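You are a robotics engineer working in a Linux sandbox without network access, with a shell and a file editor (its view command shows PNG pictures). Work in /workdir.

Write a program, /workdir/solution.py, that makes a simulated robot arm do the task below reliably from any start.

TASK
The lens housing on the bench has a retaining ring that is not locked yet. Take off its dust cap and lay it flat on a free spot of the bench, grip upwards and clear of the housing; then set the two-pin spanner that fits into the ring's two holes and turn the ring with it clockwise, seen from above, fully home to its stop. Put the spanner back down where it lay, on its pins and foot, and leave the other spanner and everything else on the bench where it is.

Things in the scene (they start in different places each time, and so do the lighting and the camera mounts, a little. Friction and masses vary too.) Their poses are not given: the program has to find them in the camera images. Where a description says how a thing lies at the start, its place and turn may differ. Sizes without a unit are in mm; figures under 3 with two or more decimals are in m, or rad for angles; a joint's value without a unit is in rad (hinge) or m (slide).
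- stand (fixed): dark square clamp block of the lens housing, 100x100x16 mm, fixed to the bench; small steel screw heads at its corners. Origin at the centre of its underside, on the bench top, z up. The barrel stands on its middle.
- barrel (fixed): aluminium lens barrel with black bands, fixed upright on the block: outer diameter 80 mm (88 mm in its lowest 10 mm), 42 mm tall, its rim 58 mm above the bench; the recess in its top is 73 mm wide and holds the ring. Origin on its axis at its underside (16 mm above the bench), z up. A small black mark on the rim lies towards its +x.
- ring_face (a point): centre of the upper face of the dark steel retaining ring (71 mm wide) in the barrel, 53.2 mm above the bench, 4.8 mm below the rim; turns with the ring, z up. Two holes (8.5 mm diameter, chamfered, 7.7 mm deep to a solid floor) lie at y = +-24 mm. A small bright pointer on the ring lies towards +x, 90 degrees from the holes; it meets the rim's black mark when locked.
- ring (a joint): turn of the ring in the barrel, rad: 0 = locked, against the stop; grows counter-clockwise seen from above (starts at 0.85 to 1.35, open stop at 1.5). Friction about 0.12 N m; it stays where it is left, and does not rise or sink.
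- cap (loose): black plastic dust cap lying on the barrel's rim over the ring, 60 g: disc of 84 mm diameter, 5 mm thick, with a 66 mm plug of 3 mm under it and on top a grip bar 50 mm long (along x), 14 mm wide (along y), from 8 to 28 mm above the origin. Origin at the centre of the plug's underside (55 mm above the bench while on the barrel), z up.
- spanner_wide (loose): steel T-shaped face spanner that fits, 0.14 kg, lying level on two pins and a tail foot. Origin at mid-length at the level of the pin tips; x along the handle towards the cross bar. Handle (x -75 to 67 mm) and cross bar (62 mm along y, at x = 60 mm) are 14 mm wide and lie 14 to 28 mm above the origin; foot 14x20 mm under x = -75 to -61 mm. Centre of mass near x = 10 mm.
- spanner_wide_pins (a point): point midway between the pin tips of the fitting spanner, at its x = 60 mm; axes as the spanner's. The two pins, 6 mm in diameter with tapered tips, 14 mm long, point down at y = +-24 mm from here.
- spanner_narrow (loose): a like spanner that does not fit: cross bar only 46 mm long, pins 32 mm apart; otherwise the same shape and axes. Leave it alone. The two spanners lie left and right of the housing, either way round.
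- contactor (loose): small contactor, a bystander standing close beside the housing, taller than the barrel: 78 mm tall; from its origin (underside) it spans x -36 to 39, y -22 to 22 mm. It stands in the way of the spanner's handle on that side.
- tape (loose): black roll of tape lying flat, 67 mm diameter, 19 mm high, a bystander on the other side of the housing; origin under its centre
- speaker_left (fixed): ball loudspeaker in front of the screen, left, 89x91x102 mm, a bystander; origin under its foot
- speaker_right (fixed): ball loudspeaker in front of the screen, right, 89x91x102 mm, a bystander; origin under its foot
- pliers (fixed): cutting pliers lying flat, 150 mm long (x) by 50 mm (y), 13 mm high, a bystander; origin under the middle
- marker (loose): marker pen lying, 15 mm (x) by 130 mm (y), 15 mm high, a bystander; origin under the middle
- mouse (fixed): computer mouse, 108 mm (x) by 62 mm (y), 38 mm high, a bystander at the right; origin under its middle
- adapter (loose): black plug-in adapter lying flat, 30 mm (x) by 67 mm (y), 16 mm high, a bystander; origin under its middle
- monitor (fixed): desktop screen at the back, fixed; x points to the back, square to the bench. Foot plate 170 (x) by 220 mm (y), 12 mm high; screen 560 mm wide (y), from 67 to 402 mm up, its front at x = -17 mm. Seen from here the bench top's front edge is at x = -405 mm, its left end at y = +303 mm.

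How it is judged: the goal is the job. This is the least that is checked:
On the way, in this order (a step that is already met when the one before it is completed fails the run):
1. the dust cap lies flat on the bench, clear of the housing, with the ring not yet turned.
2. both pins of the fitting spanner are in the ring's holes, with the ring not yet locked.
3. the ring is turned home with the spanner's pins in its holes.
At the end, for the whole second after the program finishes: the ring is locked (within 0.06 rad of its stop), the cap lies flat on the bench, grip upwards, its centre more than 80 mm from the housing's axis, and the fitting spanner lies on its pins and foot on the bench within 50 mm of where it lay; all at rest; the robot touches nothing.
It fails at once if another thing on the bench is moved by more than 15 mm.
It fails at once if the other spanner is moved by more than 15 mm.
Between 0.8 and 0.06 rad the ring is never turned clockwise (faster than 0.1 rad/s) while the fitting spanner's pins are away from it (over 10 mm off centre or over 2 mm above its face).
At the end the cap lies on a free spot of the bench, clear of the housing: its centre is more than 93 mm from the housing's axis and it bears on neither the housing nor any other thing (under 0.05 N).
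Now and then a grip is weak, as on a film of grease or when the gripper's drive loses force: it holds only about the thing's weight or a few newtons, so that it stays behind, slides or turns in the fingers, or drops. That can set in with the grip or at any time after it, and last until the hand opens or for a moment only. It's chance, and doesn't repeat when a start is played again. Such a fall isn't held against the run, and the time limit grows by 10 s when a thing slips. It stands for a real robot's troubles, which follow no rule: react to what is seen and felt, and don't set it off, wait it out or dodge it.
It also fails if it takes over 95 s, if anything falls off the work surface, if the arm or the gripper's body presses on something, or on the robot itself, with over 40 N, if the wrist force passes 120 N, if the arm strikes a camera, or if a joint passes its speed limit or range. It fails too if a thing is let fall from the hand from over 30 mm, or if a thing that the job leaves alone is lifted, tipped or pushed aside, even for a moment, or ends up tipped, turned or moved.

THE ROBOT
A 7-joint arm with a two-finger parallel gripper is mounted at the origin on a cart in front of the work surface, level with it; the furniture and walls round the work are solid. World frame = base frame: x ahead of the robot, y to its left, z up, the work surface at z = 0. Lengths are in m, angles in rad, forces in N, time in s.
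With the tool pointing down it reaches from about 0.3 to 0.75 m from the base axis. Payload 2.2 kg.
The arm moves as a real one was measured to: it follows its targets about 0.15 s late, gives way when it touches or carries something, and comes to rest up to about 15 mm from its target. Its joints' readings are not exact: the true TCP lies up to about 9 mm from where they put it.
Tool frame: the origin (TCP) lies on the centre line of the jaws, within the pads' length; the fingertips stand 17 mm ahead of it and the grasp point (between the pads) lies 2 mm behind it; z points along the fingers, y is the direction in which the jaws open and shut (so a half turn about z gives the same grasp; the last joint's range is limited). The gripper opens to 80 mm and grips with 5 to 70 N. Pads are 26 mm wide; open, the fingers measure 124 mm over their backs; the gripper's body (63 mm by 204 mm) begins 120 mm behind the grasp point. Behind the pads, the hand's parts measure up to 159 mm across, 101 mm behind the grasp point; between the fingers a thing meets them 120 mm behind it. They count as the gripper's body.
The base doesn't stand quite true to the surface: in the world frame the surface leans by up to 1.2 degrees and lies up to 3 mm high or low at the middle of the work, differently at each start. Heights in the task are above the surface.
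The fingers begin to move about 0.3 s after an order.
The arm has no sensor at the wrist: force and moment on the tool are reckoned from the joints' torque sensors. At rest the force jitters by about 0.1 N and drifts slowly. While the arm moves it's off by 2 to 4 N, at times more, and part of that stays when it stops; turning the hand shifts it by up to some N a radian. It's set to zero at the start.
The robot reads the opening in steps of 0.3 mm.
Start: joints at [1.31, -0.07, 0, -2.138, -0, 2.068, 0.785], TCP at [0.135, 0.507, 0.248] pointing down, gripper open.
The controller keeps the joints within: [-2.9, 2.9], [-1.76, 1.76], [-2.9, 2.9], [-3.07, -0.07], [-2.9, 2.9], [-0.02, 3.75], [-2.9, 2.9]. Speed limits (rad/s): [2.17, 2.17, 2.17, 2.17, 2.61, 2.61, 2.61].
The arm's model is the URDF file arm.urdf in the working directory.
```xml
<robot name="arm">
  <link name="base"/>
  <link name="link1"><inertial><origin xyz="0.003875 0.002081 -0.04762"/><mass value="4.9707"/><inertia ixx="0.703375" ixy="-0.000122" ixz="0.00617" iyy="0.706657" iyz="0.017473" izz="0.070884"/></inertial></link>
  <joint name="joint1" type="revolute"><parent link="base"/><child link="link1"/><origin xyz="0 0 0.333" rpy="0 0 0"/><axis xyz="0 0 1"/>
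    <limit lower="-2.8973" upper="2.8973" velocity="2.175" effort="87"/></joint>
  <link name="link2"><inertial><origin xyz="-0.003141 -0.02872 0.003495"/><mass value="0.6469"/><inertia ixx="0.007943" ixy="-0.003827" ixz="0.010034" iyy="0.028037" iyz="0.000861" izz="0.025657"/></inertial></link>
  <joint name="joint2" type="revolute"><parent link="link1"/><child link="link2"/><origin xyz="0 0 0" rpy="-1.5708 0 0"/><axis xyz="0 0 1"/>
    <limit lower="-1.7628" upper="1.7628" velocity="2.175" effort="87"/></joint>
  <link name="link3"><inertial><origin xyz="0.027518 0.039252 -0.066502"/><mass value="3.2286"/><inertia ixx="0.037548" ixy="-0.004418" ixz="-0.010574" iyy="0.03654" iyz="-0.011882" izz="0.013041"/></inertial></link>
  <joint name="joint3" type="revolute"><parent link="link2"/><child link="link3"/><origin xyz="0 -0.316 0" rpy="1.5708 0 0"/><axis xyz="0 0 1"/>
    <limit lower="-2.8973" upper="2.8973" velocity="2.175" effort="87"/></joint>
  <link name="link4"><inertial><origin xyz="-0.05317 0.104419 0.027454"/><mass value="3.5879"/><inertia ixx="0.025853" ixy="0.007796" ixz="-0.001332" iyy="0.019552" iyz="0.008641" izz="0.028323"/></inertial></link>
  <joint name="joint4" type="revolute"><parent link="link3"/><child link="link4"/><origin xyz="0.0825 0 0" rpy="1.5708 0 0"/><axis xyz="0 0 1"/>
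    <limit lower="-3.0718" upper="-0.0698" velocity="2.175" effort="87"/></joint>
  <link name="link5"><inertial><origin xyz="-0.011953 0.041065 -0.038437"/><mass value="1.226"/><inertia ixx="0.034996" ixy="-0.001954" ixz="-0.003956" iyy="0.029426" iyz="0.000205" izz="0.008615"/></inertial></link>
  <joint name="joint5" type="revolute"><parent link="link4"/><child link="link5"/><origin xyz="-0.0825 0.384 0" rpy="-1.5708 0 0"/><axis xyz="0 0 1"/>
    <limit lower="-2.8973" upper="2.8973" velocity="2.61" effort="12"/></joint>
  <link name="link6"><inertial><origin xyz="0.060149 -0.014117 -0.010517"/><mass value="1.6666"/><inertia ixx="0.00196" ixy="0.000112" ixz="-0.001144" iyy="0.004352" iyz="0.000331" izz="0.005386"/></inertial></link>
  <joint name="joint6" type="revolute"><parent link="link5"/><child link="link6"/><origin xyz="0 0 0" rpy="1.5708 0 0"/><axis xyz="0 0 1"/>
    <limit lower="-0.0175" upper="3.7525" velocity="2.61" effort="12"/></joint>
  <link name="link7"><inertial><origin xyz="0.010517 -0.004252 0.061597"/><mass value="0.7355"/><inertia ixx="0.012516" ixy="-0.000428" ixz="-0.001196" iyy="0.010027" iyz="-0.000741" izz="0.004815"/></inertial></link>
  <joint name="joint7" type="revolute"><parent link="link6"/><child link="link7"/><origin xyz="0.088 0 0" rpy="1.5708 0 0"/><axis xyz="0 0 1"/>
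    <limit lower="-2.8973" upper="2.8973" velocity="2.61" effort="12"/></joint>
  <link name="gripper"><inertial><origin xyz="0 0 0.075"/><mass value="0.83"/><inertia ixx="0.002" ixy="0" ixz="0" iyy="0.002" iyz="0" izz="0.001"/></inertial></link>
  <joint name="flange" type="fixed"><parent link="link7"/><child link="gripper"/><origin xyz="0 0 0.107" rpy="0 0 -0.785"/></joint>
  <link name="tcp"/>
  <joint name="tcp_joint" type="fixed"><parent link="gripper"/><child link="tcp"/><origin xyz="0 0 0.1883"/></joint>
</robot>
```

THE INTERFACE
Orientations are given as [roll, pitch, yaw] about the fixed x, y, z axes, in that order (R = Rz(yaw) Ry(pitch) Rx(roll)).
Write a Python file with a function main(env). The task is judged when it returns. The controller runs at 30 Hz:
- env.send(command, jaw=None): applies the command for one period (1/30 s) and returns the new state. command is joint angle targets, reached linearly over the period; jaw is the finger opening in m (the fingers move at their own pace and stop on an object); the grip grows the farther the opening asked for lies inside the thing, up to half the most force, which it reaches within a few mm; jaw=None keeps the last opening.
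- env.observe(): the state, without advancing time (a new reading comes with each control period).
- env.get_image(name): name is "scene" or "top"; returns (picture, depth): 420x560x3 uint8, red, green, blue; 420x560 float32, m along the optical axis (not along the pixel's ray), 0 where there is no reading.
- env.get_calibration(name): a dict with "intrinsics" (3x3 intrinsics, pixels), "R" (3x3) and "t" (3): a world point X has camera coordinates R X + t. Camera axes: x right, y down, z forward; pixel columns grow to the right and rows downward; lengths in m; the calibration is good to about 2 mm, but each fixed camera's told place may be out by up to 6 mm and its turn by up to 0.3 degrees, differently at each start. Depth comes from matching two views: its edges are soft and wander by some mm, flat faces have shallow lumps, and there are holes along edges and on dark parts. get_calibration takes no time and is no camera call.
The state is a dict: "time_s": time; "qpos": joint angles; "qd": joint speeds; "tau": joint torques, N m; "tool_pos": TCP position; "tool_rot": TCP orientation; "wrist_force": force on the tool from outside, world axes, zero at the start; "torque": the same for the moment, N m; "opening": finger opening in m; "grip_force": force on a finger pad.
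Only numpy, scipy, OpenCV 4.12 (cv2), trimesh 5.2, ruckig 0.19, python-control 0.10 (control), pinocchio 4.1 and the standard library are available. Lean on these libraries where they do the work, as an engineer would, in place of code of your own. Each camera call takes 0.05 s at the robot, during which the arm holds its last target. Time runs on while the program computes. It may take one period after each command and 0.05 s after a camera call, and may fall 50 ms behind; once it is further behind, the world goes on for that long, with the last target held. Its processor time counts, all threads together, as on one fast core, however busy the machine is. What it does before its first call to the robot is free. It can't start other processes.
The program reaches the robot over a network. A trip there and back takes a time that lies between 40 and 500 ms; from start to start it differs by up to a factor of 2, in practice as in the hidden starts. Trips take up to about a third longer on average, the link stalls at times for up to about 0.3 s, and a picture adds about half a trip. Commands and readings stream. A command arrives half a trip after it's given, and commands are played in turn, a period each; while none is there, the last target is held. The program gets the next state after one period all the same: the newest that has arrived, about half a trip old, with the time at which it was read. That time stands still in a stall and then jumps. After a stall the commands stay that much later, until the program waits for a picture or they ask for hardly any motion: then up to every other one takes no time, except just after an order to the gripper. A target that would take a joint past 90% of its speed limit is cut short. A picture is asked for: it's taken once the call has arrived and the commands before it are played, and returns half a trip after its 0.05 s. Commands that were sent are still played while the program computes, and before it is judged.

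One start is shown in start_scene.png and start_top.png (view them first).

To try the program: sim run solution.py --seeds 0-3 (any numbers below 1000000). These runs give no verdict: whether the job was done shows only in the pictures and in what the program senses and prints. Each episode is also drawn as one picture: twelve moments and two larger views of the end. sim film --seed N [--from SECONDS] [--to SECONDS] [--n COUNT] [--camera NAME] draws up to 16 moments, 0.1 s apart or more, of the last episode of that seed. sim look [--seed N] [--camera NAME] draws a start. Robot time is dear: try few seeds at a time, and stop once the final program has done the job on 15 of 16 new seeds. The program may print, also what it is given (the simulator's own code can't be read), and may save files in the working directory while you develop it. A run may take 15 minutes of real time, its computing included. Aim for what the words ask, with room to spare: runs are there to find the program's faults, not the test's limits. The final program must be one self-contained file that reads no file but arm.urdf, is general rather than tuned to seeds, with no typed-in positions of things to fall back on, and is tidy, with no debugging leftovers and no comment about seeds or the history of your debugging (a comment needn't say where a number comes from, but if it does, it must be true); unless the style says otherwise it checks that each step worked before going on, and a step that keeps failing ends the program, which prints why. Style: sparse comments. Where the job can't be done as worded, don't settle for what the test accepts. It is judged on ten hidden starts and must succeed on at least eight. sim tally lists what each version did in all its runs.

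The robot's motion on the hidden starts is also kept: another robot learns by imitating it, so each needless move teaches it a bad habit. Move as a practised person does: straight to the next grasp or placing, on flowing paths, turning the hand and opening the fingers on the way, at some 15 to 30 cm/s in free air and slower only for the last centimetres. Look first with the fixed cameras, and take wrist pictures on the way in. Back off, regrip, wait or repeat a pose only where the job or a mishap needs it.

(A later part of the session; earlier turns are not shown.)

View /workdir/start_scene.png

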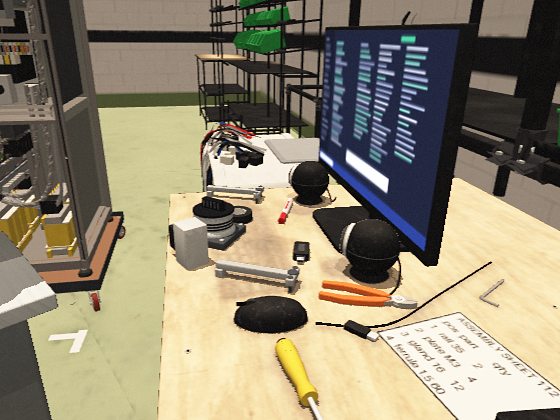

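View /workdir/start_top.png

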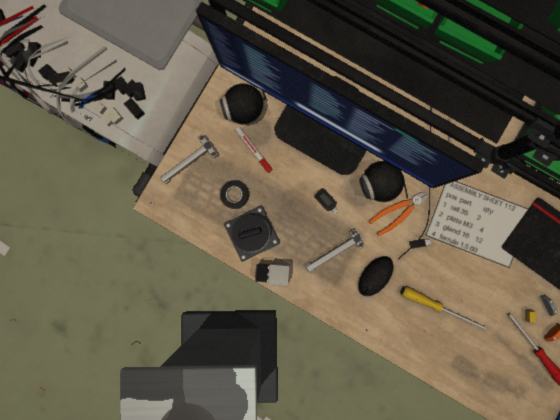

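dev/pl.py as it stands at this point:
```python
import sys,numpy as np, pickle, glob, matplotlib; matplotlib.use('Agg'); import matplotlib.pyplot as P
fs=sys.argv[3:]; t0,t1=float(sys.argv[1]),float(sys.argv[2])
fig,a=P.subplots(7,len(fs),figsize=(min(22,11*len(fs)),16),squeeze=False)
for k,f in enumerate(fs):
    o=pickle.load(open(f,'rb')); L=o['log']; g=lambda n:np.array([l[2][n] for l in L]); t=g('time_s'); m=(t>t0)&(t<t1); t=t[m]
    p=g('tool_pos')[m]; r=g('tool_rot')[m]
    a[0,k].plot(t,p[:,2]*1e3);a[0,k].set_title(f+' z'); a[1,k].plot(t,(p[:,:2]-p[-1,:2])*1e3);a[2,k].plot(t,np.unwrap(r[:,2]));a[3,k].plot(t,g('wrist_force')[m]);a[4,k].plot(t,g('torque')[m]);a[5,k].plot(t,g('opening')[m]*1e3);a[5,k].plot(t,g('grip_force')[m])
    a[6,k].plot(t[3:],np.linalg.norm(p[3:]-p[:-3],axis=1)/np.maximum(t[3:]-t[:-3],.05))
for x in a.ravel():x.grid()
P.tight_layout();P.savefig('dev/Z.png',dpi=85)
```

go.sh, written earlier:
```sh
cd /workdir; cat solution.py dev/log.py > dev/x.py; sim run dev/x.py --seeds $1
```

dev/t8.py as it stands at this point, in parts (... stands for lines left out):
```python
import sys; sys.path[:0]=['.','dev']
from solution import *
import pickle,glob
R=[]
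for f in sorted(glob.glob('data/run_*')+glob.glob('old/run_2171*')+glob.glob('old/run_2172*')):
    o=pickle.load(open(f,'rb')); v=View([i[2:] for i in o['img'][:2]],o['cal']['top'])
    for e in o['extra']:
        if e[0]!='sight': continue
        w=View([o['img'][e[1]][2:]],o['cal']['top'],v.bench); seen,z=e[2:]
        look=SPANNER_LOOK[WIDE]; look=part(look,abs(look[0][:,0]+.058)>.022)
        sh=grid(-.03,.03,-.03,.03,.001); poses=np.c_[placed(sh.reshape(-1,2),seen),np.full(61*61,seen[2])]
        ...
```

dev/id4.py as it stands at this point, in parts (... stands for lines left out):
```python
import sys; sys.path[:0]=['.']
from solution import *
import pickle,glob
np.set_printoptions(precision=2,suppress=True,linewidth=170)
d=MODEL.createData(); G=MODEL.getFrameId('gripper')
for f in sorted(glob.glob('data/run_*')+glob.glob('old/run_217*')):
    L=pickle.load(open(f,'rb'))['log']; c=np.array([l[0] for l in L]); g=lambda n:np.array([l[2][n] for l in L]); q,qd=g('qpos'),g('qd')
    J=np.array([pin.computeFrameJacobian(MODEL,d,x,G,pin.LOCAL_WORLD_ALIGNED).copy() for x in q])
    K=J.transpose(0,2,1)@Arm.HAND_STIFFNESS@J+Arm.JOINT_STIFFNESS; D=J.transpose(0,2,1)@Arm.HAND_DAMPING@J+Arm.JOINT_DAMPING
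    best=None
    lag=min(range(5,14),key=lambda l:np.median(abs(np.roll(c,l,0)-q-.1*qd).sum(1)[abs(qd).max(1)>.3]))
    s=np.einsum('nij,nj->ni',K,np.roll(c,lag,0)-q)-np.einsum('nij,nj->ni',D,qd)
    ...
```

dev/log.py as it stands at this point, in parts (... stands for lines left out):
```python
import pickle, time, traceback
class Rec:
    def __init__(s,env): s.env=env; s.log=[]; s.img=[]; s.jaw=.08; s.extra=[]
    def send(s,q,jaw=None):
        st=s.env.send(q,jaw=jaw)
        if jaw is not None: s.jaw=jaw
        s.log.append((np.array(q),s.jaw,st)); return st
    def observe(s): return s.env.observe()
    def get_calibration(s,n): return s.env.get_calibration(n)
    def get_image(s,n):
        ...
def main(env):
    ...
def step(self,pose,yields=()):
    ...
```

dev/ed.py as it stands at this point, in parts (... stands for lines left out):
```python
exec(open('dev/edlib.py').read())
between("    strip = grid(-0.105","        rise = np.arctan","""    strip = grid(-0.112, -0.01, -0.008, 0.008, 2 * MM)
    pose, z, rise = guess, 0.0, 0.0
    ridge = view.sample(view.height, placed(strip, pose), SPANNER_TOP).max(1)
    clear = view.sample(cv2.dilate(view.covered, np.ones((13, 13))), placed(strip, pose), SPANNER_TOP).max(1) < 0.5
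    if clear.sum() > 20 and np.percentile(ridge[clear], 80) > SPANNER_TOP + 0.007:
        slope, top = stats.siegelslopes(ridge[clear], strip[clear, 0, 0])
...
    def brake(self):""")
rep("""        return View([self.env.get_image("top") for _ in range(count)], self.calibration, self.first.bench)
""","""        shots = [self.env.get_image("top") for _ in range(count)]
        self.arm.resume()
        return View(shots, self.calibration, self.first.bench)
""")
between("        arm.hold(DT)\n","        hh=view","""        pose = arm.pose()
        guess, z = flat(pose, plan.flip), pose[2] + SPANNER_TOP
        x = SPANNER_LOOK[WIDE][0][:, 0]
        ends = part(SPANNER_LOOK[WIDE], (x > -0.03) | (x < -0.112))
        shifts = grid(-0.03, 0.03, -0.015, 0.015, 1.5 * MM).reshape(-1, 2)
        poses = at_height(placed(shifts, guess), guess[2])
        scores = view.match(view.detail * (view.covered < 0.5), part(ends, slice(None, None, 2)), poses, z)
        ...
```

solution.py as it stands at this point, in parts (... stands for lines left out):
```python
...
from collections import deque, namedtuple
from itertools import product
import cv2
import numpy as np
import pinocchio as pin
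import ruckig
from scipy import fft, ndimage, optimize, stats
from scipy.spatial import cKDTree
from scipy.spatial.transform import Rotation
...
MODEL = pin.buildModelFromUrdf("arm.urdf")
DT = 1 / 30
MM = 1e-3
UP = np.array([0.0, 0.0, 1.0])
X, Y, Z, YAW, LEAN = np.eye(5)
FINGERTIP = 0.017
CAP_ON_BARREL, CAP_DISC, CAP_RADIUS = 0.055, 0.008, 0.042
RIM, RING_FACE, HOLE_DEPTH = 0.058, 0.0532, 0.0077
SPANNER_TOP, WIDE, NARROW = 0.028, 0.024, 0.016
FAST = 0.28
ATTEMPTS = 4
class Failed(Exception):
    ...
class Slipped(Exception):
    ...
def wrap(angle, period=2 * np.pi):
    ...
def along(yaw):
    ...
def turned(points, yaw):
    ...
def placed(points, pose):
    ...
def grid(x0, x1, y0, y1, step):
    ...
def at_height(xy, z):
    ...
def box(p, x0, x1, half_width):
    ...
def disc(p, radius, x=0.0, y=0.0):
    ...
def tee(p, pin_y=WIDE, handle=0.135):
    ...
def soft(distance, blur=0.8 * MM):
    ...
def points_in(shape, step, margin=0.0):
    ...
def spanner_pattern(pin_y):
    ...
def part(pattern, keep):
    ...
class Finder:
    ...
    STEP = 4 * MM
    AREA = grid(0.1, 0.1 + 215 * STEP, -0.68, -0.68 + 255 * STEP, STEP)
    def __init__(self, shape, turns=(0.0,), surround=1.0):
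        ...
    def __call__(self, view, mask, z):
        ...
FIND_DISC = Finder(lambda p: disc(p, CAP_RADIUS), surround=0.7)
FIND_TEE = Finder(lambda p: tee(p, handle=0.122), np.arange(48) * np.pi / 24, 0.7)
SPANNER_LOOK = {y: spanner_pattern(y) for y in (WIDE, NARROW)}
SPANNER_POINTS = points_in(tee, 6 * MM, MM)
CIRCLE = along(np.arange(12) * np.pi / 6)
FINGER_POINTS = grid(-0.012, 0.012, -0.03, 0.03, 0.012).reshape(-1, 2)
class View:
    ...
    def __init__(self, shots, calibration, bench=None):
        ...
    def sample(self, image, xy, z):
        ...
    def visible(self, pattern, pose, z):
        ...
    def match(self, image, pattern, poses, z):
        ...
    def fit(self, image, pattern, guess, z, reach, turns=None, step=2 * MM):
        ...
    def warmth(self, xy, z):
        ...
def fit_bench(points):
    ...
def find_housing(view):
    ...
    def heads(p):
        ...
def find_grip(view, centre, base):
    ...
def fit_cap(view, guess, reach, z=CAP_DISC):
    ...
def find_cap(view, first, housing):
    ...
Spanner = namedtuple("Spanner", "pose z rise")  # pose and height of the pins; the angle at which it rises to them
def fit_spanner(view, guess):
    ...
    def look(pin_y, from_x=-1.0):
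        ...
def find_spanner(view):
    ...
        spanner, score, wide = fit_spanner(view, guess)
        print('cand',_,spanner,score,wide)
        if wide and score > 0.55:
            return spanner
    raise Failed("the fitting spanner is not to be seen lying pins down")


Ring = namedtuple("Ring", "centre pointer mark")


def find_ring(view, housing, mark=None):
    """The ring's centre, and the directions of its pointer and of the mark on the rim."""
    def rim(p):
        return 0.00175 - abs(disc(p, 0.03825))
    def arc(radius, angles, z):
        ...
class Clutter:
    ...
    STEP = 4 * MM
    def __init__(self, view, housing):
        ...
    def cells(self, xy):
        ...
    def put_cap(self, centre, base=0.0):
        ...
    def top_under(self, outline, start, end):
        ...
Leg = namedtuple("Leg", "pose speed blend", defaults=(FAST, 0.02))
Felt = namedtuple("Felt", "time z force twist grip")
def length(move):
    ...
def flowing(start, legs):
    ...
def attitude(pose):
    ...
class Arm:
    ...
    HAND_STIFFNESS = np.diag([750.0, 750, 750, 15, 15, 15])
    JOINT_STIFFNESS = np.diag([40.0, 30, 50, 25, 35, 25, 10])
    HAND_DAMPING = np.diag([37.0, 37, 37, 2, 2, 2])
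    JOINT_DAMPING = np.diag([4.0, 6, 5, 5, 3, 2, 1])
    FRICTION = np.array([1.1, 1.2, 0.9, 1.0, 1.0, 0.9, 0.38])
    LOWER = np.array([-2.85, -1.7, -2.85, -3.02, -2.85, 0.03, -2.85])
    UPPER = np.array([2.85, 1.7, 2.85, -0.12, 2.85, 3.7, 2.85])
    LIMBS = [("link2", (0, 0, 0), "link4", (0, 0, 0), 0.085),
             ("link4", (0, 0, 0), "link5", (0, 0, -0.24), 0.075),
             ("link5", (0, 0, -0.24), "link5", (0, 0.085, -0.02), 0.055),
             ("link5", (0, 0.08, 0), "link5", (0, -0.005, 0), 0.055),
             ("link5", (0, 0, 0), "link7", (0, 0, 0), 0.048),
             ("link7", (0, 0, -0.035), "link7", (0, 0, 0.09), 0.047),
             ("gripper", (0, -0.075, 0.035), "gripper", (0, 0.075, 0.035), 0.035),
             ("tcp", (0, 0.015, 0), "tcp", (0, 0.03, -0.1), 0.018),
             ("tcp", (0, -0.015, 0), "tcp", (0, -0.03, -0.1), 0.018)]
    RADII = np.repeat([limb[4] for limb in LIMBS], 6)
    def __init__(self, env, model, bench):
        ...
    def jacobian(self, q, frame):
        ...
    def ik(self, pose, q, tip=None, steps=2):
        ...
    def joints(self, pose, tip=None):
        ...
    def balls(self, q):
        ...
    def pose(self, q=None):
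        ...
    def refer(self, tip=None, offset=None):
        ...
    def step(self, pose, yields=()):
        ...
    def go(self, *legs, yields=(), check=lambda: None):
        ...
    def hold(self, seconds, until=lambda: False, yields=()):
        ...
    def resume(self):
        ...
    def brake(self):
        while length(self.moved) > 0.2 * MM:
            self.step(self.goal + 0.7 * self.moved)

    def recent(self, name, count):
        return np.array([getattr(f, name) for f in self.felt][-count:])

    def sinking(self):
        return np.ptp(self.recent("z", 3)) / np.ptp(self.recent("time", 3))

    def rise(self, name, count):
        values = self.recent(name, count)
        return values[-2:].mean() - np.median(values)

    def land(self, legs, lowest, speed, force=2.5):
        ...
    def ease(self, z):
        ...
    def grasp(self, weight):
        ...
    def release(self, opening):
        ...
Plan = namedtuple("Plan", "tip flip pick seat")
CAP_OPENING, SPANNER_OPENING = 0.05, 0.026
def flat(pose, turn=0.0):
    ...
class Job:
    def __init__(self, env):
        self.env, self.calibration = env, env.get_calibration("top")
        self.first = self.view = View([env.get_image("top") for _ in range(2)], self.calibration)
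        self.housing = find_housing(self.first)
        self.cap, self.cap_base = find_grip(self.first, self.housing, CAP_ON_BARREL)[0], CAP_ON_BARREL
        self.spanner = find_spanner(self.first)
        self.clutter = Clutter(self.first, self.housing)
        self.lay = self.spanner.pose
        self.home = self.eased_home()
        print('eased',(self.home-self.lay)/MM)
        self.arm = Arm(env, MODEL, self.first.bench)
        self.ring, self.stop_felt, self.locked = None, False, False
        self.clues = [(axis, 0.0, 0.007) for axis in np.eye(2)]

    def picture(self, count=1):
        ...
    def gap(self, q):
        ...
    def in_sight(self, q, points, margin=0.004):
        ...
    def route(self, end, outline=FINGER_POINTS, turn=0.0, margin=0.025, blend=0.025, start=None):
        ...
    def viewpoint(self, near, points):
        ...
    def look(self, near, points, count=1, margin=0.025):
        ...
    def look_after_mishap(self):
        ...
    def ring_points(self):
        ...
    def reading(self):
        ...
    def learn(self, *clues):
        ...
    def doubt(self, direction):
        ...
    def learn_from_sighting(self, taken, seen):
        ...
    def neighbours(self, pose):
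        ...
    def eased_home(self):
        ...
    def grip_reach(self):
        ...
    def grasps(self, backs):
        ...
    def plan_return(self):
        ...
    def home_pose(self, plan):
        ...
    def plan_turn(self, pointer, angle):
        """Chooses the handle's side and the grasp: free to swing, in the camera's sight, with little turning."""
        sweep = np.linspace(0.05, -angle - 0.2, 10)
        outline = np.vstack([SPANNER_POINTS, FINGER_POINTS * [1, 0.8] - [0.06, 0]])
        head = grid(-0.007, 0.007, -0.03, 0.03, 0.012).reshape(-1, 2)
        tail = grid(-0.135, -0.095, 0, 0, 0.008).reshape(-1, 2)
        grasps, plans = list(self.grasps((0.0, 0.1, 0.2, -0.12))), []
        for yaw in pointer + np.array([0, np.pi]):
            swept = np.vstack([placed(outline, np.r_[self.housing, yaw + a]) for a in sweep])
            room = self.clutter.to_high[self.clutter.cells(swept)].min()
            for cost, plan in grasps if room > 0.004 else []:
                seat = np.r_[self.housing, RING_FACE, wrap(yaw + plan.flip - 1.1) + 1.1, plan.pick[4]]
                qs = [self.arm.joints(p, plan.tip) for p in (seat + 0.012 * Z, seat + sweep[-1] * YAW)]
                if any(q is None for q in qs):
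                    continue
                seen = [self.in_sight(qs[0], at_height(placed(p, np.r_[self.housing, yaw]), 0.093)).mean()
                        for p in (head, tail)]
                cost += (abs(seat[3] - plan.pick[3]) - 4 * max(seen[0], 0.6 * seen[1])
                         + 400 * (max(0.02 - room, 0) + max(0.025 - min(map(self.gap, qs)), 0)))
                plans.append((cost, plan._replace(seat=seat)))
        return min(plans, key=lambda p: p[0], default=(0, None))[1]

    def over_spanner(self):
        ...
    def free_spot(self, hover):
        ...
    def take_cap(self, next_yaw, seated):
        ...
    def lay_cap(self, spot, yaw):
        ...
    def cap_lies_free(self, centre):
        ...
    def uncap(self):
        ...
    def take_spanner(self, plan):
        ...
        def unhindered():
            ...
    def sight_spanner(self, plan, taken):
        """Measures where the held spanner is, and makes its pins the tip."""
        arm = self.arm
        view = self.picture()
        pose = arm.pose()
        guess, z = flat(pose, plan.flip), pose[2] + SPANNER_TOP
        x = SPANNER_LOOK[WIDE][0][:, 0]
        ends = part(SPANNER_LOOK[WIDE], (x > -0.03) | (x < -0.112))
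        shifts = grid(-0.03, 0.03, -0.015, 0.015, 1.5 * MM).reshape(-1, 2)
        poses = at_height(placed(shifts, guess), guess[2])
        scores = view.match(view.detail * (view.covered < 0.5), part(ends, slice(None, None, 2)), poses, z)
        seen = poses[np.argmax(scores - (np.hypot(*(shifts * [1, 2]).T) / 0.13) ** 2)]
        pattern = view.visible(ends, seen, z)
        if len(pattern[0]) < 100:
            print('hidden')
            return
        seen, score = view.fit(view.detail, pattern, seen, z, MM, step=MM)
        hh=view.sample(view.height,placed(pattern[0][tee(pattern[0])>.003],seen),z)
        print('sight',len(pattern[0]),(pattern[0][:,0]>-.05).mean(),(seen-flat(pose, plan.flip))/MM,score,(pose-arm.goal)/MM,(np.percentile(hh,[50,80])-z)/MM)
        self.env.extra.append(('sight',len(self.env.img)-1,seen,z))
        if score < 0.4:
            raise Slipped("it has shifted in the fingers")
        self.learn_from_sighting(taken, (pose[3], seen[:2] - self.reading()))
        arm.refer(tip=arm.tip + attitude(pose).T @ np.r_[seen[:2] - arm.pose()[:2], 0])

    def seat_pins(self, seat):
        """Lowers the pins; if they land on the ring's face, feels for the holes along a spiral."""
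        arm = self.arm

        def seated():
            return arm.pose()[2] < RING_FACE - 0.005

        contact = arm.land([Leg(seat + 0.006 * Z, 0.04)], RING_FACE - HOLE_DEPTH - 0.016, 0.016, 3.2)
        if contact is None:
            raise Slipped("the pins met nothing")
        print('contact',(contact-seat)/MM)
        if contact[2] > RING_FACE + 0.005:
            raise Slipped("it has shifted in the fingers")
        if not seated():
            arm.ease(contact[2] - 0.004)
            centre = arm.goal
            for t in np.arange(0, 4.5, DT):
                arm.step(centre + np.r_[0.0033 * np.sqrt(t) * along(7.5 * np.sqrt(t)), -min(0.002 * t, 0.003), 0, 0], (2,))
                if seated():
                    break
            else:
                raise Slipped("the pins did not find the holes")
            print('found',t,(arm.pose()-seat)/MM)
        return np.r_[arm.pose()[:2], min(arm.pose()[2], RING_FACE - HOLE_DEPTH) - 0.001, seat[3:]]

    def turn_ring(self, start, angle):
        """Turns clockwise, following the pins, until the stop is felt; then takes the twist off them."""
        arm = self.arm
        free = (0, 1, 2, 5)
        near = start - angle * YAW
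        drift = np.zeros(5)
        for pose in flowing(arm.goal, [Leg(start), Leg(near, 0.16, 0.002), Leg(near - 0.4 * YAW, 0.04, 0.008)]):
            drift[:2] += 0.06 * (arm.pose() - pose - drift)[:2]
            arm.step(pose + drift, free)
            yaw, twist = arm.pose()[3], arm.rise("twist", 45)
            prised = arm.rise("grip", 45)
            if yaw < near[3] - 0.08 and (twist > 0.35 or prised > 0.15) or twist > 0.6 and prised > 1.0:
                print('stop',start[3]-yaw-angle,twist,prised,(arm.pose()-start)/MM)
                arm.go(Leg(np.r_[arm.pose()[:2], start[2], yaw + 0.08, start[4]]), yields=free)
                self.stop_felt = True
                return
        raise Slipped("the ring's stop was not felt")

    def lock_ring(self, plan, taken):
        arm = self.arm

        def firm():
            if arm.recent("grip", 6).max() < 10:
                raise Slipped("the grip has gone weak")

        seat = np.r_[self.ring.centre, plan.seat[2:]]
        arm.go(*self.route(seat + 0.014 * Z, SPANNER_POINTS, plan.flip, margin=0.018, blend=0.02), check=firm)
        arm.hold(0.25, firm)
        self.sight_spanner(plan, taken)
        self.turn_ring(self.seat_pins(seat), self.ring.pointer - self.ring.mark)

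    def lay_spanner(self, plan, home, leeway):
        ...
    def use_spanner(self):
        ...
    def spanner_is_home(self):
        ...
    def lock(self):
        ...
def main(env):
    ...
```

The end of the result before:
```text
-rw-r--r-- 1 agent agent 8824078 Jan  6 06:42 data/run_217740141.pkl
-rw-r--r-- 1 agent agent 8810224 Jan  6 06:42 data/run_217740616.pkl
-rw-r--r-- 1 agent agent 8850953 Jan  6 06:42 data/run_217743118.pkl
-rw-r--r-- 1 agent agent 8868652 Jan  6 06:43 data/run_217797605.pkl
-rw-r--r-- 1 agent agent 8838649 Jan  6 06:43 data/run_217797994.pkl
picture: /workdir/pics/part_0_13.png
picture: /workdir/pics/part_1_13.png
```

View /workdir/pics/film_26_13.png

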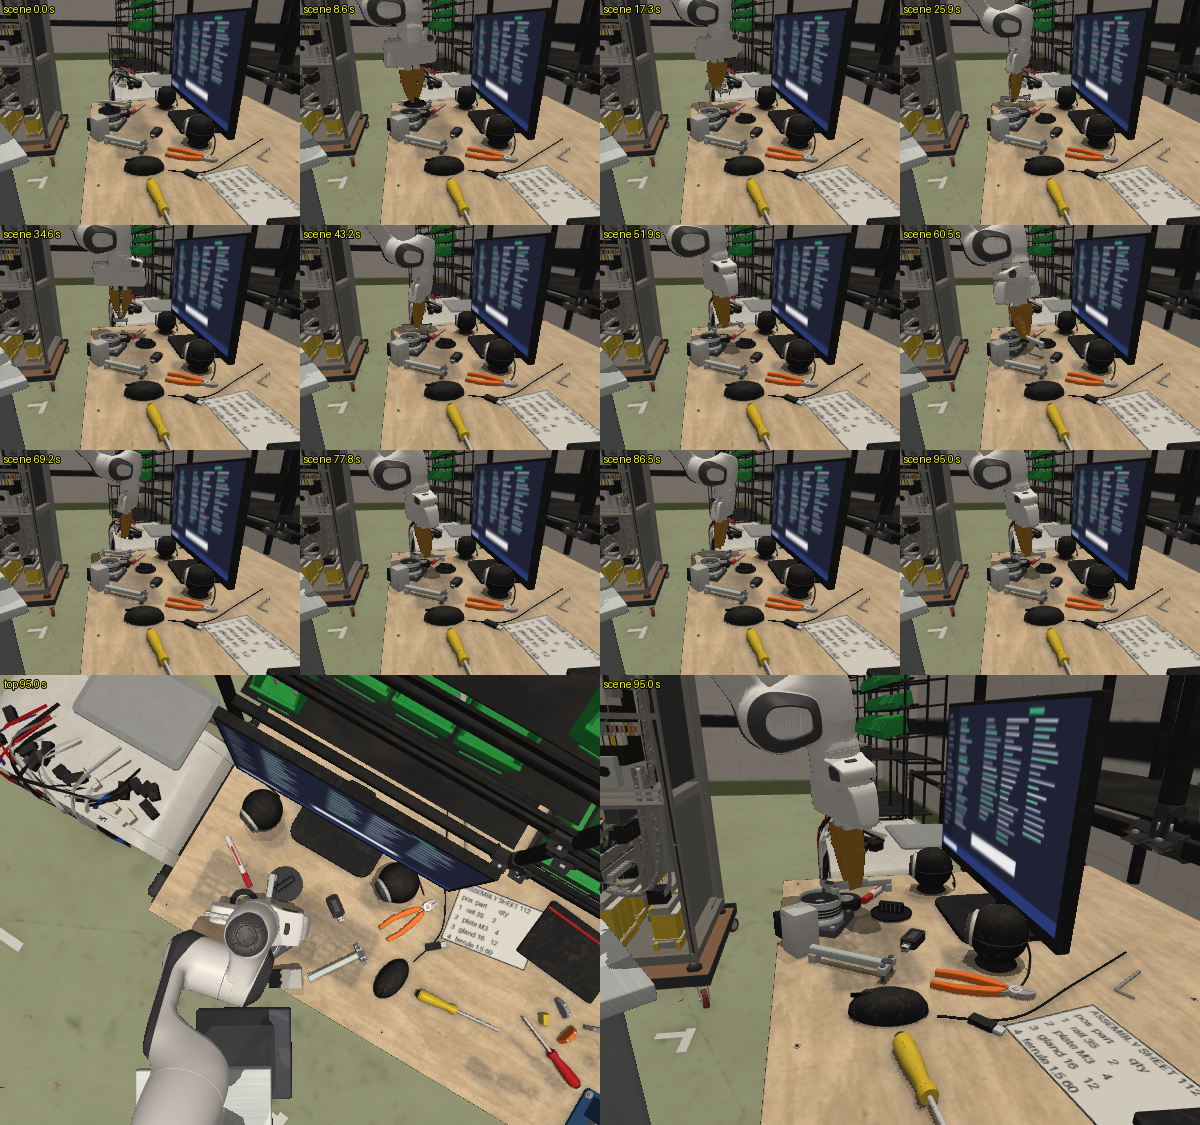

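```bash
cd /workdir; mv data/run_* old/; sed -i 's/        s.log.append((np.array(q),s.jaw,st)); return st/        s.log.append((np.array(q),s.jaw,st))\n        if st["time_s"]>TMAX: raise RuntimeError("tmax")\n        return st/' dev/log.py; sed -i 's/cat solution.py dev\/log.py > dev\/x.py;/(cat solution.py; echo "TMAX=${TMAX:-93}"; cat dev\/log.py $EXTRA) > dev\/x.py;/' dev/go.sh; TMAX=23 sh dev/go.sh 13 | grep "sight\|data"
cat > dev/t8.py <<'E'
import sys; sys.path[:0]=['.','dev']
from solution import *
import pickle,glob
R=[]
for f in sorted(glob.glob('data/run_*')+glob.glob('old/run_217*')):
    o=pickle.load(open(f,'rb')); v=View([i[2:] for i in o['img'][:2]],o['cal']['top'])
    for e in o['extra']:
        if e[0]!='sight': continue
        w=View([o['img'][e[1]][2:]],o['cal']['top'],v.bench); seen,z=e[2:]
        if w.sample(w.covered,placed([[0,0],[0,0.]],seen),z)[0]<.5: continue
        g=placed(grid(-.18,-.08,-.03,.03,.00025),seen)
        b=np.clip(w.sample(w.colour,g,z)[...,::-1]*1.3,0,255).astype('u1'); d=np.dstack([np.clip(w.sample(w.detail,g,z)*127+128,0,255).astype('u1')]*3)
        h=cv2.applyColorMap(np.clip(w.sample(w.height,g,z)/.12*255,0,255).astype('u1'),cv2.COLORMAP_TURBO)
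        for x in(b,d,h): x[180,::4]=(0,0,255)
        R.append(np.vstack([b,d,h]))
cv2.imwrite('dev/T.png',np.hstack(R))
E
python dev/t8.py
```

View /workdir/dev/T.png

```text
    sight 315 0.0 [-19.83   2.63   0.  ] 0.82268887758255 [-0.96  1.44  0.45  4.94  2.67] [-10.11  -8.76]
    data/run_217924416.pkl
```

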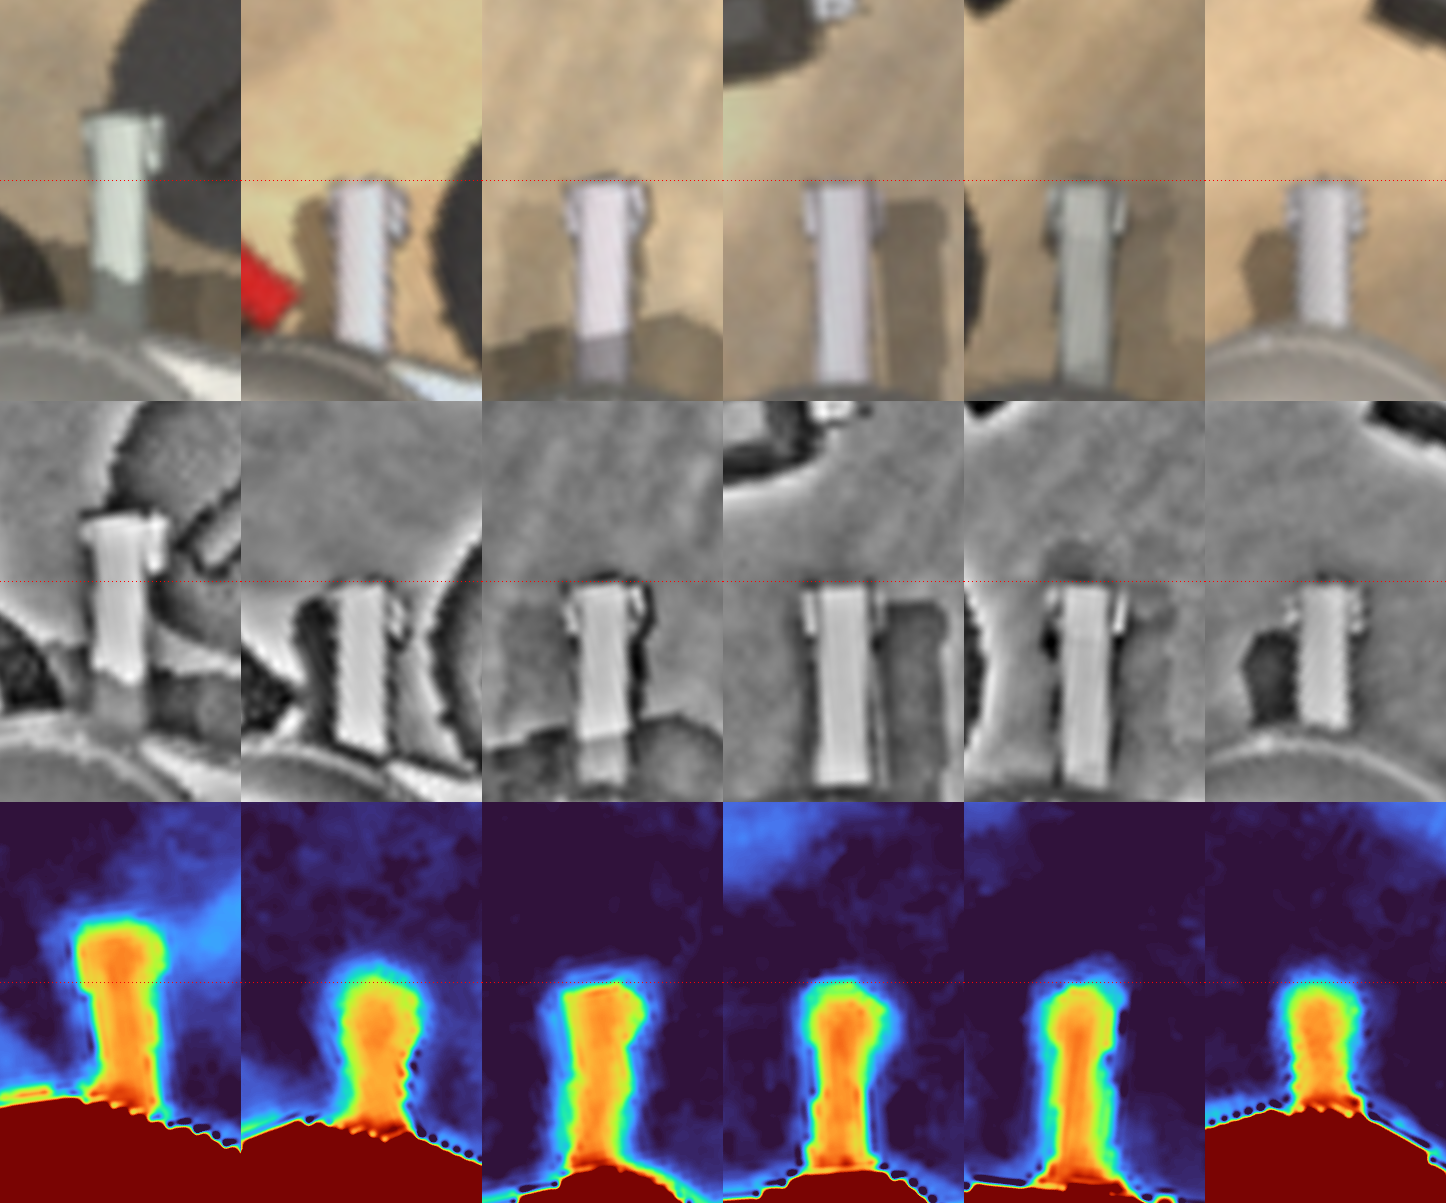

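```bash
cd /workdir; python dev/pl.py 17 24 data/run_217924416.pkl old/run_217740616.pkl old/run_217743118.pkl
```

View /workdir/dev/Z.png

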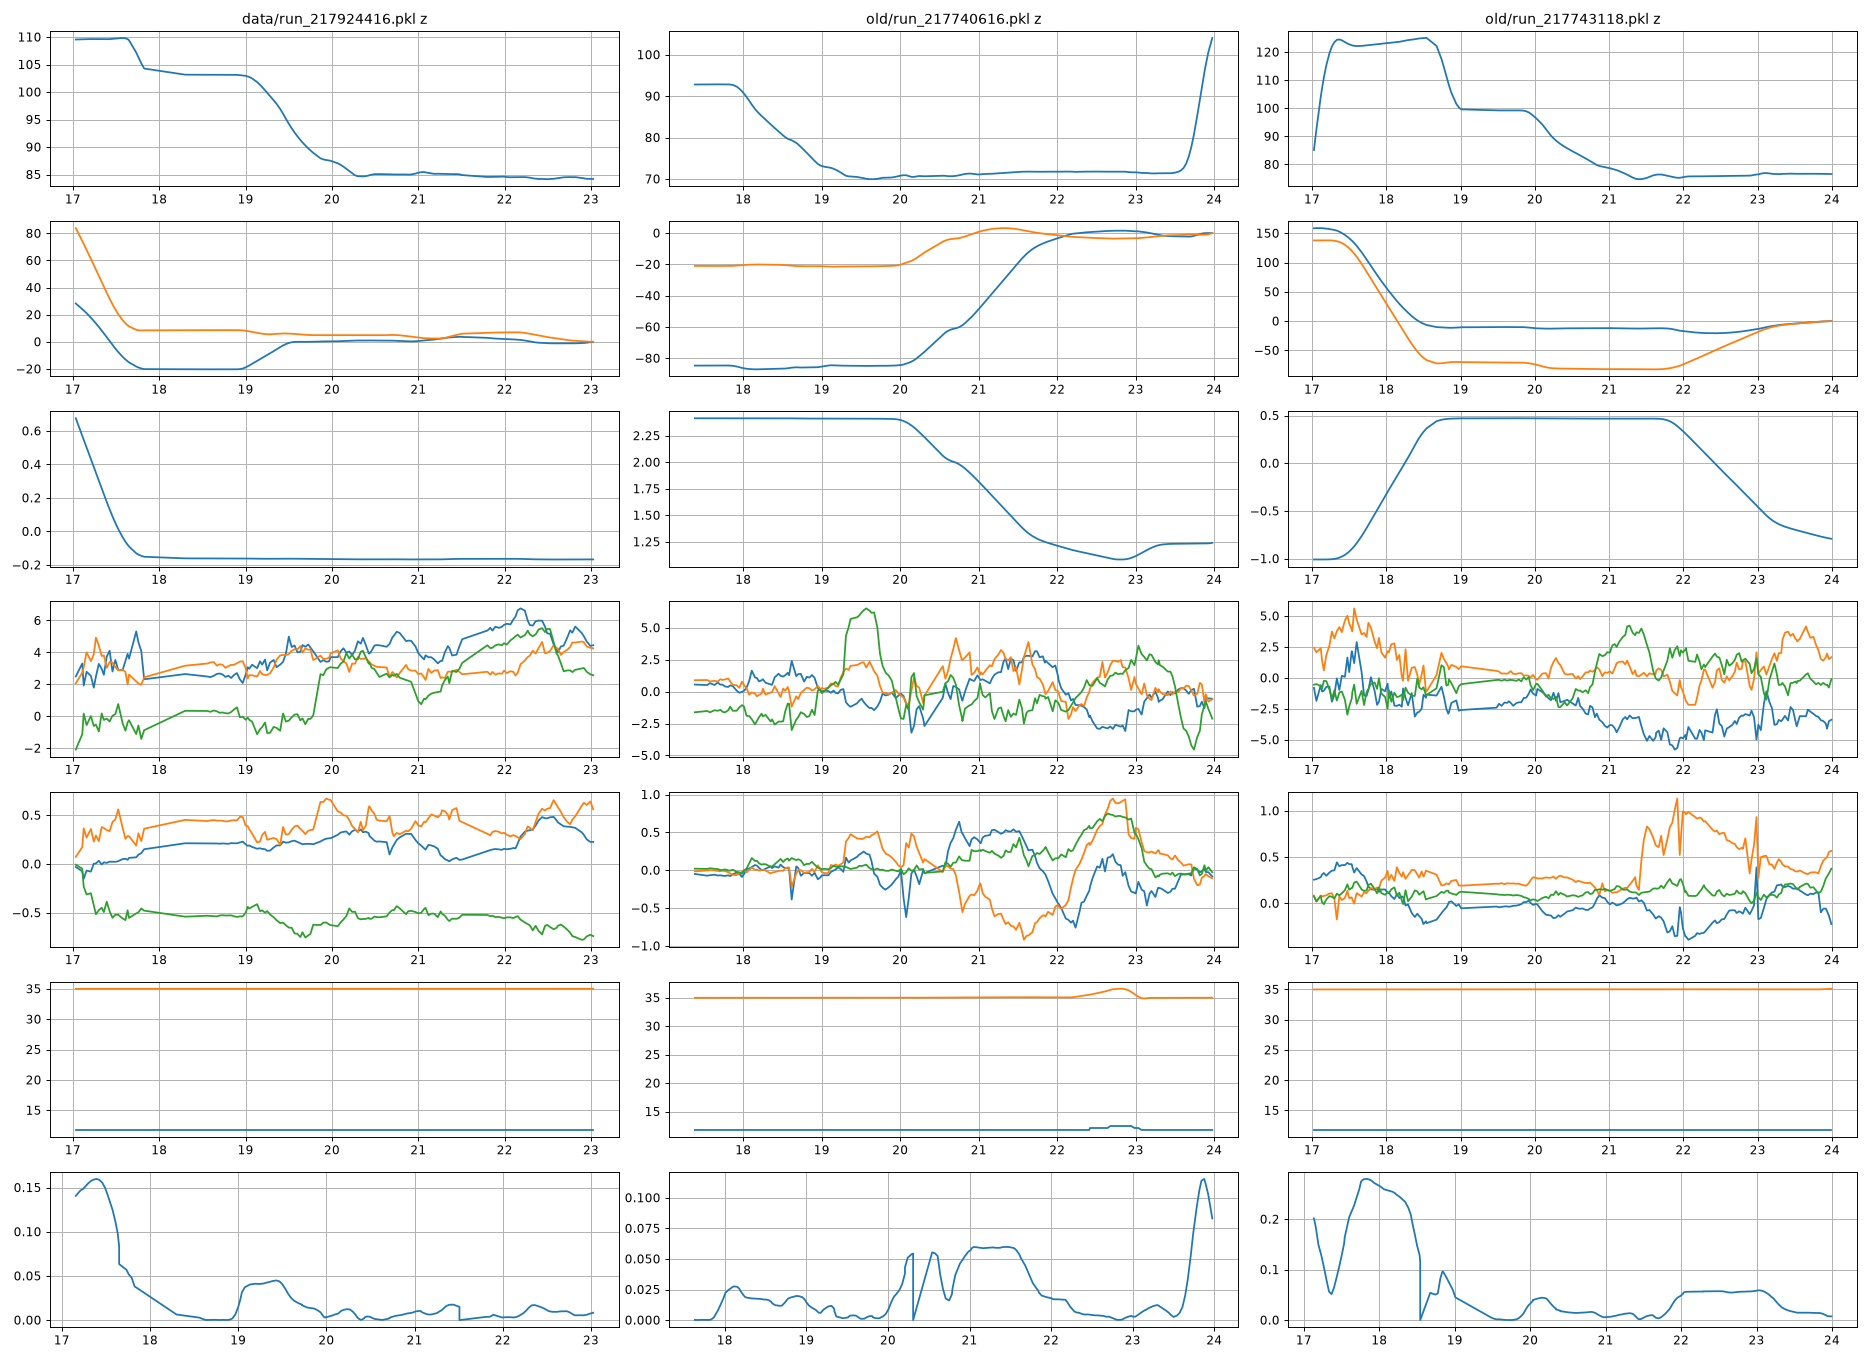

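```bash
cd /workdir; cat > dev/ed.py <<'E'
exec(open('dev/edlib.py').read())
rep('''Ring = namedtuple(''','''def fit_held_spanner(view, guess, z):
    """Pose of the spanner in the hand, from its head or its tail, whichever the wrist leaves in sight."""
    free = view.covered < 0.5
    x = SPANNER_LOOK[WIDE][0][:, 0]
    look = part(SPANNER_LOOK[WIDE], (x > -0.035) | (x < -0.085))
    p = points_in(tee, 3 * MM, 0.012)
    shifts = grid(-0.03, 0.03, -0.015, 0.015, 1.5 * MM).reshape(-1, 2)
    poses = at_height(placed(shifts, guess), guess[2])
    raised = np.clip((view.height - z + 0.035) / 0.02, 0, 1) * free
    scores = (view.match(view.detail * free, part(look, slice(None, None, 3)), poses, z)
              + view.match(np.float32(raised), (p, soft(tee(p), 1.5 * MM)), poses, z))
    pose = poses[np.argmax(scores)]
    look = view.visible(look, pose, z)
    if len(look[0]) < 150:
        raise Slipped("it is not to be seen in the hand")
    pose, score = view.fit(view.detail, look, pose, z, MM, step=MM)
    head = (look[0][:, 0] > -0.01).sum() > 250
    if not head:
        strip = grid(-0.143, -0.127, -0.003, 0.003, 0.25 * MM)
        edge = np.gradient(view.sample(view.detail, placed(strip, pose), z).mean(1))
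        pose[:2] += (strip[np.argmax(ndimage.gaussian_filter1d(edge, 3)), 0, 0] + 0.134) * along(pose[2])
    steel = look[0][(tee(look[0]) > 0.003) & ((look[0][:, 0] > -0.05) == head)]
    sag = z - np.percentile(view.sample(view.height, placed(steel, pose), z), 80) if len(steel) else np.inf
    print('held',len(look[0]),head,round(score,2),sag/MM,turned(pose[:2]-guess[:2],-guess[2])/MM)
    if score < 0.4 or not -0.009 < sag < (0.011 if head else 0.017):
        raise Slipped("it has shifted in the fingers")
    return pose


Ring = namedtuple(''')
between("        guess, z = flat(pose, plan.flip)","        self.learn_from_sighting(taken, (pose","""        self.env.extra.append(('sight',len(self.env.img)-1,flat(pose, plan.flip), pose[2] + SPANNER_TOP))
        seen = fit_held_spanner(view, flat(pose, plan.flip), pose[2] + SPANNER_TOP)
""")
between("    def seat_pins(self, seat):","    def turn_ring",'''    def seat_pins(self, seat):
        """Lowers the pins lightly, as the spanner tips in the fingers under a few newtons; where they stall, wiggles."""
        arm = self.arm
        contact = arm.land([Leg(seat + 0.006 * Z, 0.04)], RING_FACE - HOLE_DEPTH - 0.01, 0.014, soft=True)
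        if contact is None:
            raise Slipped("the pins met nothing")
        print('contact',(contact-seat)/MM)
        idle = np.median(arm.recent("force", 24))
        goal, phase, sent = np.r_[seat[:2], contact[2] - 0.003, seat[3:]], 0.0, deque(maxlen=14)
        for _ in range(round(8 / DT)):
            pose = arm.pose()
            depth = RING_FACE - pose[2]
            sent.append(goal[:2].copy())
            if depth > 0.0065 or depth > 0.003 and np.linalg.norm(sent[0] - pose[:2]) > 0.0035:
                print('found',_*DT,phase,(pose-seat)/MM)
                return np.r_[pose[:2], pose[2] - 0.002, seat[3:]]
            if -np.diff(arm.recent("z", 9)).sum() > 0.8 * MM:
                goal[:2] += 0.15 * (pose[:2] - goal[:2])
            else:
                phase += DT
                goal[:2] += 0.3 * (seat[:2] + 0.003 * np.sqrt(phase) * along(7 * np.sqrt(phase)) - goal[:2])
            goal[2] -= 0.003 * DT * (2.2 + idle - arm.recent("force", 3).mean())
            goal[2] = np.clip(goal[2], pose[2] - 0.006, pose[2] - 0.001)
            arm.step(arm.goal + 0.5 * (goal - arm.goal), (2,))
        raise Slipped("the pins did not find the holes")

''')
rep("            arm.step(pose + drift, free)\n","            drift[2] = np.clip(arm.pose()[2] - 0.002 - start[2], -0.004, drift[2])\n            arm.step(pose + drift, free)\n")
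rep("np.r_[arm.pose()[:2], start[2], yaw + 0.08","np.r_[arm.pose()[:3], yaw + 0.08")
between("    def land(","    def ease(",'''    def land(self, legs, lowest, speed, soft=False):
        """Follows the legs and creeps on down; returns the pose of contact, or None if there is none above `lowest`.
        A soft contact need not stop the hand."""
        above = legs[-1].pose
        path = flowing(self.goal, [*legs, Leg(above + (lowest - above[2]) * Z, speed, 0.006)])
        for pose in [*path, *[path[-1]] * 15]:
            creeping = pose[2] < above[2] + 0.002 and length(pose - above - (pose[2] - above[2]) * Z) < 0.002
            self.step(pose, (2,) if creeping else ())
            push = self.rise("force", 24)
            stopped = self.sinking() < 0.6 * speed or soft and self.pose()[2] < above[2] - 0.003
            if creeping and (push > 8 or push > 2.2 and stopped and self.pose()[2] - pose[2] < 0.02 + speed * 0.3):
                return self.pose()
        return None

''')
s=s.replace("soft=False","gentle=False").replace("or soft and","or gentle and").replace("soft=True","gentle=True").replace("A soft contact need not stop the hand.","With `gentle`, a rise of the force counts even if the hand is still sinking.")
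rep("- 4 * max(seen[0], 0.6 * seen[1])","- 4 * max(seen[0], 0.6 * seen[1]) + 2 * self.tried.count(seat[4])")
rep("        self.ring, self.stop_felt, self.locked = None, False, False","        self.ring, self.stop_felt, self.locked, self.tried = None, False, False, []")
rep("        seat = np.r_[self.ring.centre, plan.seat[2:]]\n","        seat = np.r_[self.ring.centre, plan.seat[2:]]\n")
rep("        self.sight_spanner(plan, taken)\n","        self.tried.append(seat[4])\n        self.sight_spanner(plan, taken)\n")
rep("    def sinking(self):\n        return np.ptp(self.recent(\"z\", 3)) / np.ptp(self.recent(\"time\", 3))","    def sinking(self):\n        return np.ptp(self.recent(\"z\", 3)) / max(np.ptp(self.recent(\"time\", 3)), DT)")
save()
E
python dev/ed.py
cat > dev/t8.py <<'E'
import sys; sys.path[:0]=['.','dev']
from solution import *
import pickle,glob,time
np.set_printoptions(precision=1,suppress=True)
R=[];rng=np.random.default_rng(0);E=[]
for f in sorted(glob.glob('data/run_*')+glob.glob('old/run_217*')):
    o=pickle.load(open(f,'rb')); v=View([i[2:] for i in o['img'][:2]],o['cal']['top'])
    import io,contextlib
    with contextlib.redirect_stdout(io.StringIO()): sp=find_spanner(v).pose
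    strip = grid(-0.143, -0.127, -0.003, 0.003, 0.25 * MM)
    edge = np.gradient(v.sample(v.detail, placed(strip, sp), .028).mean(1)); E.append(strip[np.argmax(ndimage.gaussian_filter1d(edge, 3)), 0, 0]*1e3)
    for e in o['extra']:
        if e[0]!='sight': continue
        w=View([o['img'][e[1]][2:]],o['cal']['top'],v.bench); seen,z=e[2:]
        d=rng.uniform(-1,1,2)*[.01,.006]; print('%-16s'%(-d*1e3),end=' ')
        t=time.process_time();fit_held_spanner(w,np.r_[placed(d,seen),seen[2]],z)
print(np.array(E),np.mean(E),time.process_time()-t)
E
python dev/t8.py
```

```text
[-2.7  2.8]      held 595 False 0.78 7.431946679954004 [-20.2   2.7]
[9.2 5.8]        held 465 False 0.91 8.513934395505352 [9.2 5.8]
[-6.3 -5. ]      held 1155 True 0.77 -1.6872564419894291 [-6.3 -5. ]
[-2.1 -2.8]      held 583 False 0.85 7.777897281024861 [-2.4 -2.7]
[-0.9 -5.2]      held 590 False 0.91 6.387626909490421 [-0.3 -5.3]
[-6.3  6. ]      held 1053 True 0.83 0.4838678093508908 [-6.3  5.9]
[-7.1  5.6]      held 1013 True 0.79 2.1794877472036953 [-7.1  5.6]
[-4.6  3.9]      held 639 False 0.88 4.835529858627327 [-4.5  3.9]
[-7.3 -0.5]      held 1061 True 0.88 3.2532524079902787 [-7.2 -0.6]
[4.  0.9]        held 387 False 0.87 8.056854109471809 [4. 1.]
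[9.4 4.5]        held 1155 True 0.82 0.8686794861604563 [9.5 4.5]
[-3.4 -1.8]      held 1136 True 0.89 0.10946894024216336 [-3.3 -1.8]
[-2.3  1.4]      held 1155 True 0.83 -2.885369280558783 [-2.3  1.4]
[-9.9 -5.8]      held 1145 True 0.84 0.8252124651913911 [-10.   -5.8]
[-3.7 -1.8]      held 1155 True 0.84 2.8104258850373127 [-3.7 -1.8]
[-133.5 -133.  -134.  -134.  -133.2 -132.7 -133.  -133.7 -133.2 -134.2
 -133.7 -133.5 -134.  -133.2] -133.51785714285714 0.22364193900000018
```

```bash
cd /workdir; sed -i 's/0, 0\] + 0.134)/0, 0] + 0.1335)/' solution.py; mv data/run_* old/; cat > dev/inj1.py <<'E'
_fh=fit_held_spanner
def fit_held_spanner(v,g,z):
    p=_fh(v,g,z); a=np.random.default_rng().uniform(0,6.28); p[:2]+=.0045*along(a); print('INJ',.0045*along(a)/MM); return p
E
F='^    \(cand\|free\|the cap\|plan\|eased\|cap \|offset\|ring\)\|drawn\|printed'
sh dev/go.sh 13,11 | grep -v "$F"; TMAX=40 EXTRA=dev/inj1.py sh dev/go.sh 17-19 | grep -v "$F"
```

```text
seed 13: ran (56.35 s, 2.42 s of it while the program computed)
  peaks (forces smoothed over 0.04 s; joint_speed as a share of its limit): {'wrist_N': 14.31, 'joint_speed': 0.52}
    picked [-0.07  0.63 -0.15 -0.88  0.74] -0.061839596733322365
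    held 649 True 0.31 33.5523780189356 [27.48 10.19]
    spanner: it has shifted in the fingers
    down [-0.37 -0.36 -0.14 -1.73  1.91]
    home [13.07  8.1  33.56] (0.0, 0.0) 0.7806336879730225
    left 0.9480000000000004
    picked [-1.25 -0.1   0.85 -1.15 -0.16] -0.060400997837633065
    held 421 True 0.46 8.281331890178684 [28.84 10.47]
    spanner: the pins met nothing
    down [-0.88 -0.32 -0.13 -0.47 -0.44]
    home [10.6   7.86 26.69] (0.0, 0.0) 0.8388329148292542
    left 0.9480000000000004
    spanner: a fingertip came down on something
    left 0.9480000000000004
    spanner: a fingertip came down on something
    left 0.9480000000000004
    spanner: a fingertip came down on something
    left 0.9400000000000004
    stopped: the ring could not be locked
    data/run_218207582.pkl
seed 11: ran (32.37 s, 1.72 s of it while the program computed)
  peaks (forces smoothed over 0.04 s; joint_speed as a share of its limit): {'wrist_N': 18.47, 'joint_speed': 0.83}
    picked [ 1.71  0.4   1.86  1.07 -0.25] 0.05895369183569665
    held 1155 True 0.82 -0.3807984944758369 [5.7  5.91]
    contact [ 1.88  0.19 -4.46  2.04 -1.52]
    found 1.1666666666666667 0.5333333333333333 [-0.48 -1.06 -6.59 -0.01 -0.2 ]
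    stop 0.08421707284739743 0.3070065233789227 0.30906200408935547 [    0.71     1.75    -2.23 -1204.22     1.42]
    down [-1.44 -2.22 -0.05 -0.23 -0.06]
    home [-0.07 -3.03 -3.95] (0.0, 0.0) 0.8317517638206482
    left 0.018407346410207026
    the ring is locked and the spanner is back
    data/run_218162624.pkl
2 run
seed 17: ran (29.27 s, 1.07 s of it while the program computed)
  peaks (forces smoothed over 0.04 s; joint_speed as a share of its limit): {'wrist_N': 12.85, 'joint_speed': 0.83}
    picked [-0.85 -0.06 -1.54  0.51  0.63] 0.06029259041418201
    held 1155 True 0.8 2.3248230289668603 [8.63 9.24]
    INJ [ 3.35 -3.  ]
    contact [ 0.94  0.65 -2.25  1.5  -2.52]
    found 1.5 0.8999999999999999 [ 2.1  -1.99 -6.68 -0.41 -0.88]
    stop 0.08017255109995869 0.13820152567712896 0.28167620301246643 [   -0.91    -2.45    -2.2  -1240.17     0.68]
    down [-2.74 -2.67 -0.2  -2.55  1.54]
    home [-2.17 -3.65 -5.64] (0.0, 0.0) 0.8842036128044128
    left 0.010407346410207907
    the ring is locked and the spanner is back
    data/run_218300502.pkl
seed 18: ran (32.4 s, 1.25 s of it while the program computed)
  peaks (forces smoothed over 0.04 s; joint_speed as a share of its limit): {'wrist_N': 17.75, 'joint_speed': 0.83}
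    picked [ 0.72 -0.48  1.03  1.24 -0.24] 0.05829448052946614
    held 1155 True 0.66 0.17820526477646537 [6.45 4.4 ]
    INJ [ 4.43 -0.81]
    contact [ 0.61 -0.03 -2.02  2.07 -1.61]
    found 1.4333333333333333 0.6333333333333333 [ 3.   -0.94 -6.71  0.25 -2.96]
    stop 0.08771311629510303 0.09904709037758264 0.17889529466629028 [    1.43    -2.49    -1.55 -1267.71    -1.97]
    down [-1.72 -3.54 -0.12 -2.42 -0.21]
    home [-0.1  -4.81 -8.07] (0.0, 0.0) 0.7212533950805664
    left -0.009592653589792555
    the ring is locked and the spanner is back
    data/run_218302390.pkl
seed 19: ran (36.28 s, 0.82 s of it while the program computed)
  peaks (forces smoothed over 0.04 s; joint_speed as a share of its limit): {'wrist_N': 16.7, 'joint_speed': 0.58}
    picked [ 1.1  -0.2   1.5  -1.02  2.5 ] -0.05931991369565786
    held 518 False 0.87 7.676010785908266 [0.32 1.41]
    INJ [-2.39  3.82]
    contact [-0.32  1.75 -2.29 -0.23  3.73]
    found 2.6333333333333333 2.1333333333333355 [ 0.36  1.74 -5.    1.88 -4.8 ]
    stop 0.16046116721606163 0.23933748759937554 0.1864519715309143 [    0.23     2.64     1.31 -1220.46    -0.68]
    down [ 0.23 -0.21 -0.26  5.    1.45]
    home [ 0.48 -0.12 12.54] (0.0, 0.0) 0.8483166694641113
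    left -0.019999999999999574
    the ring is locked and the spanner is back
    data/run_218309459.pkl
3 run
```

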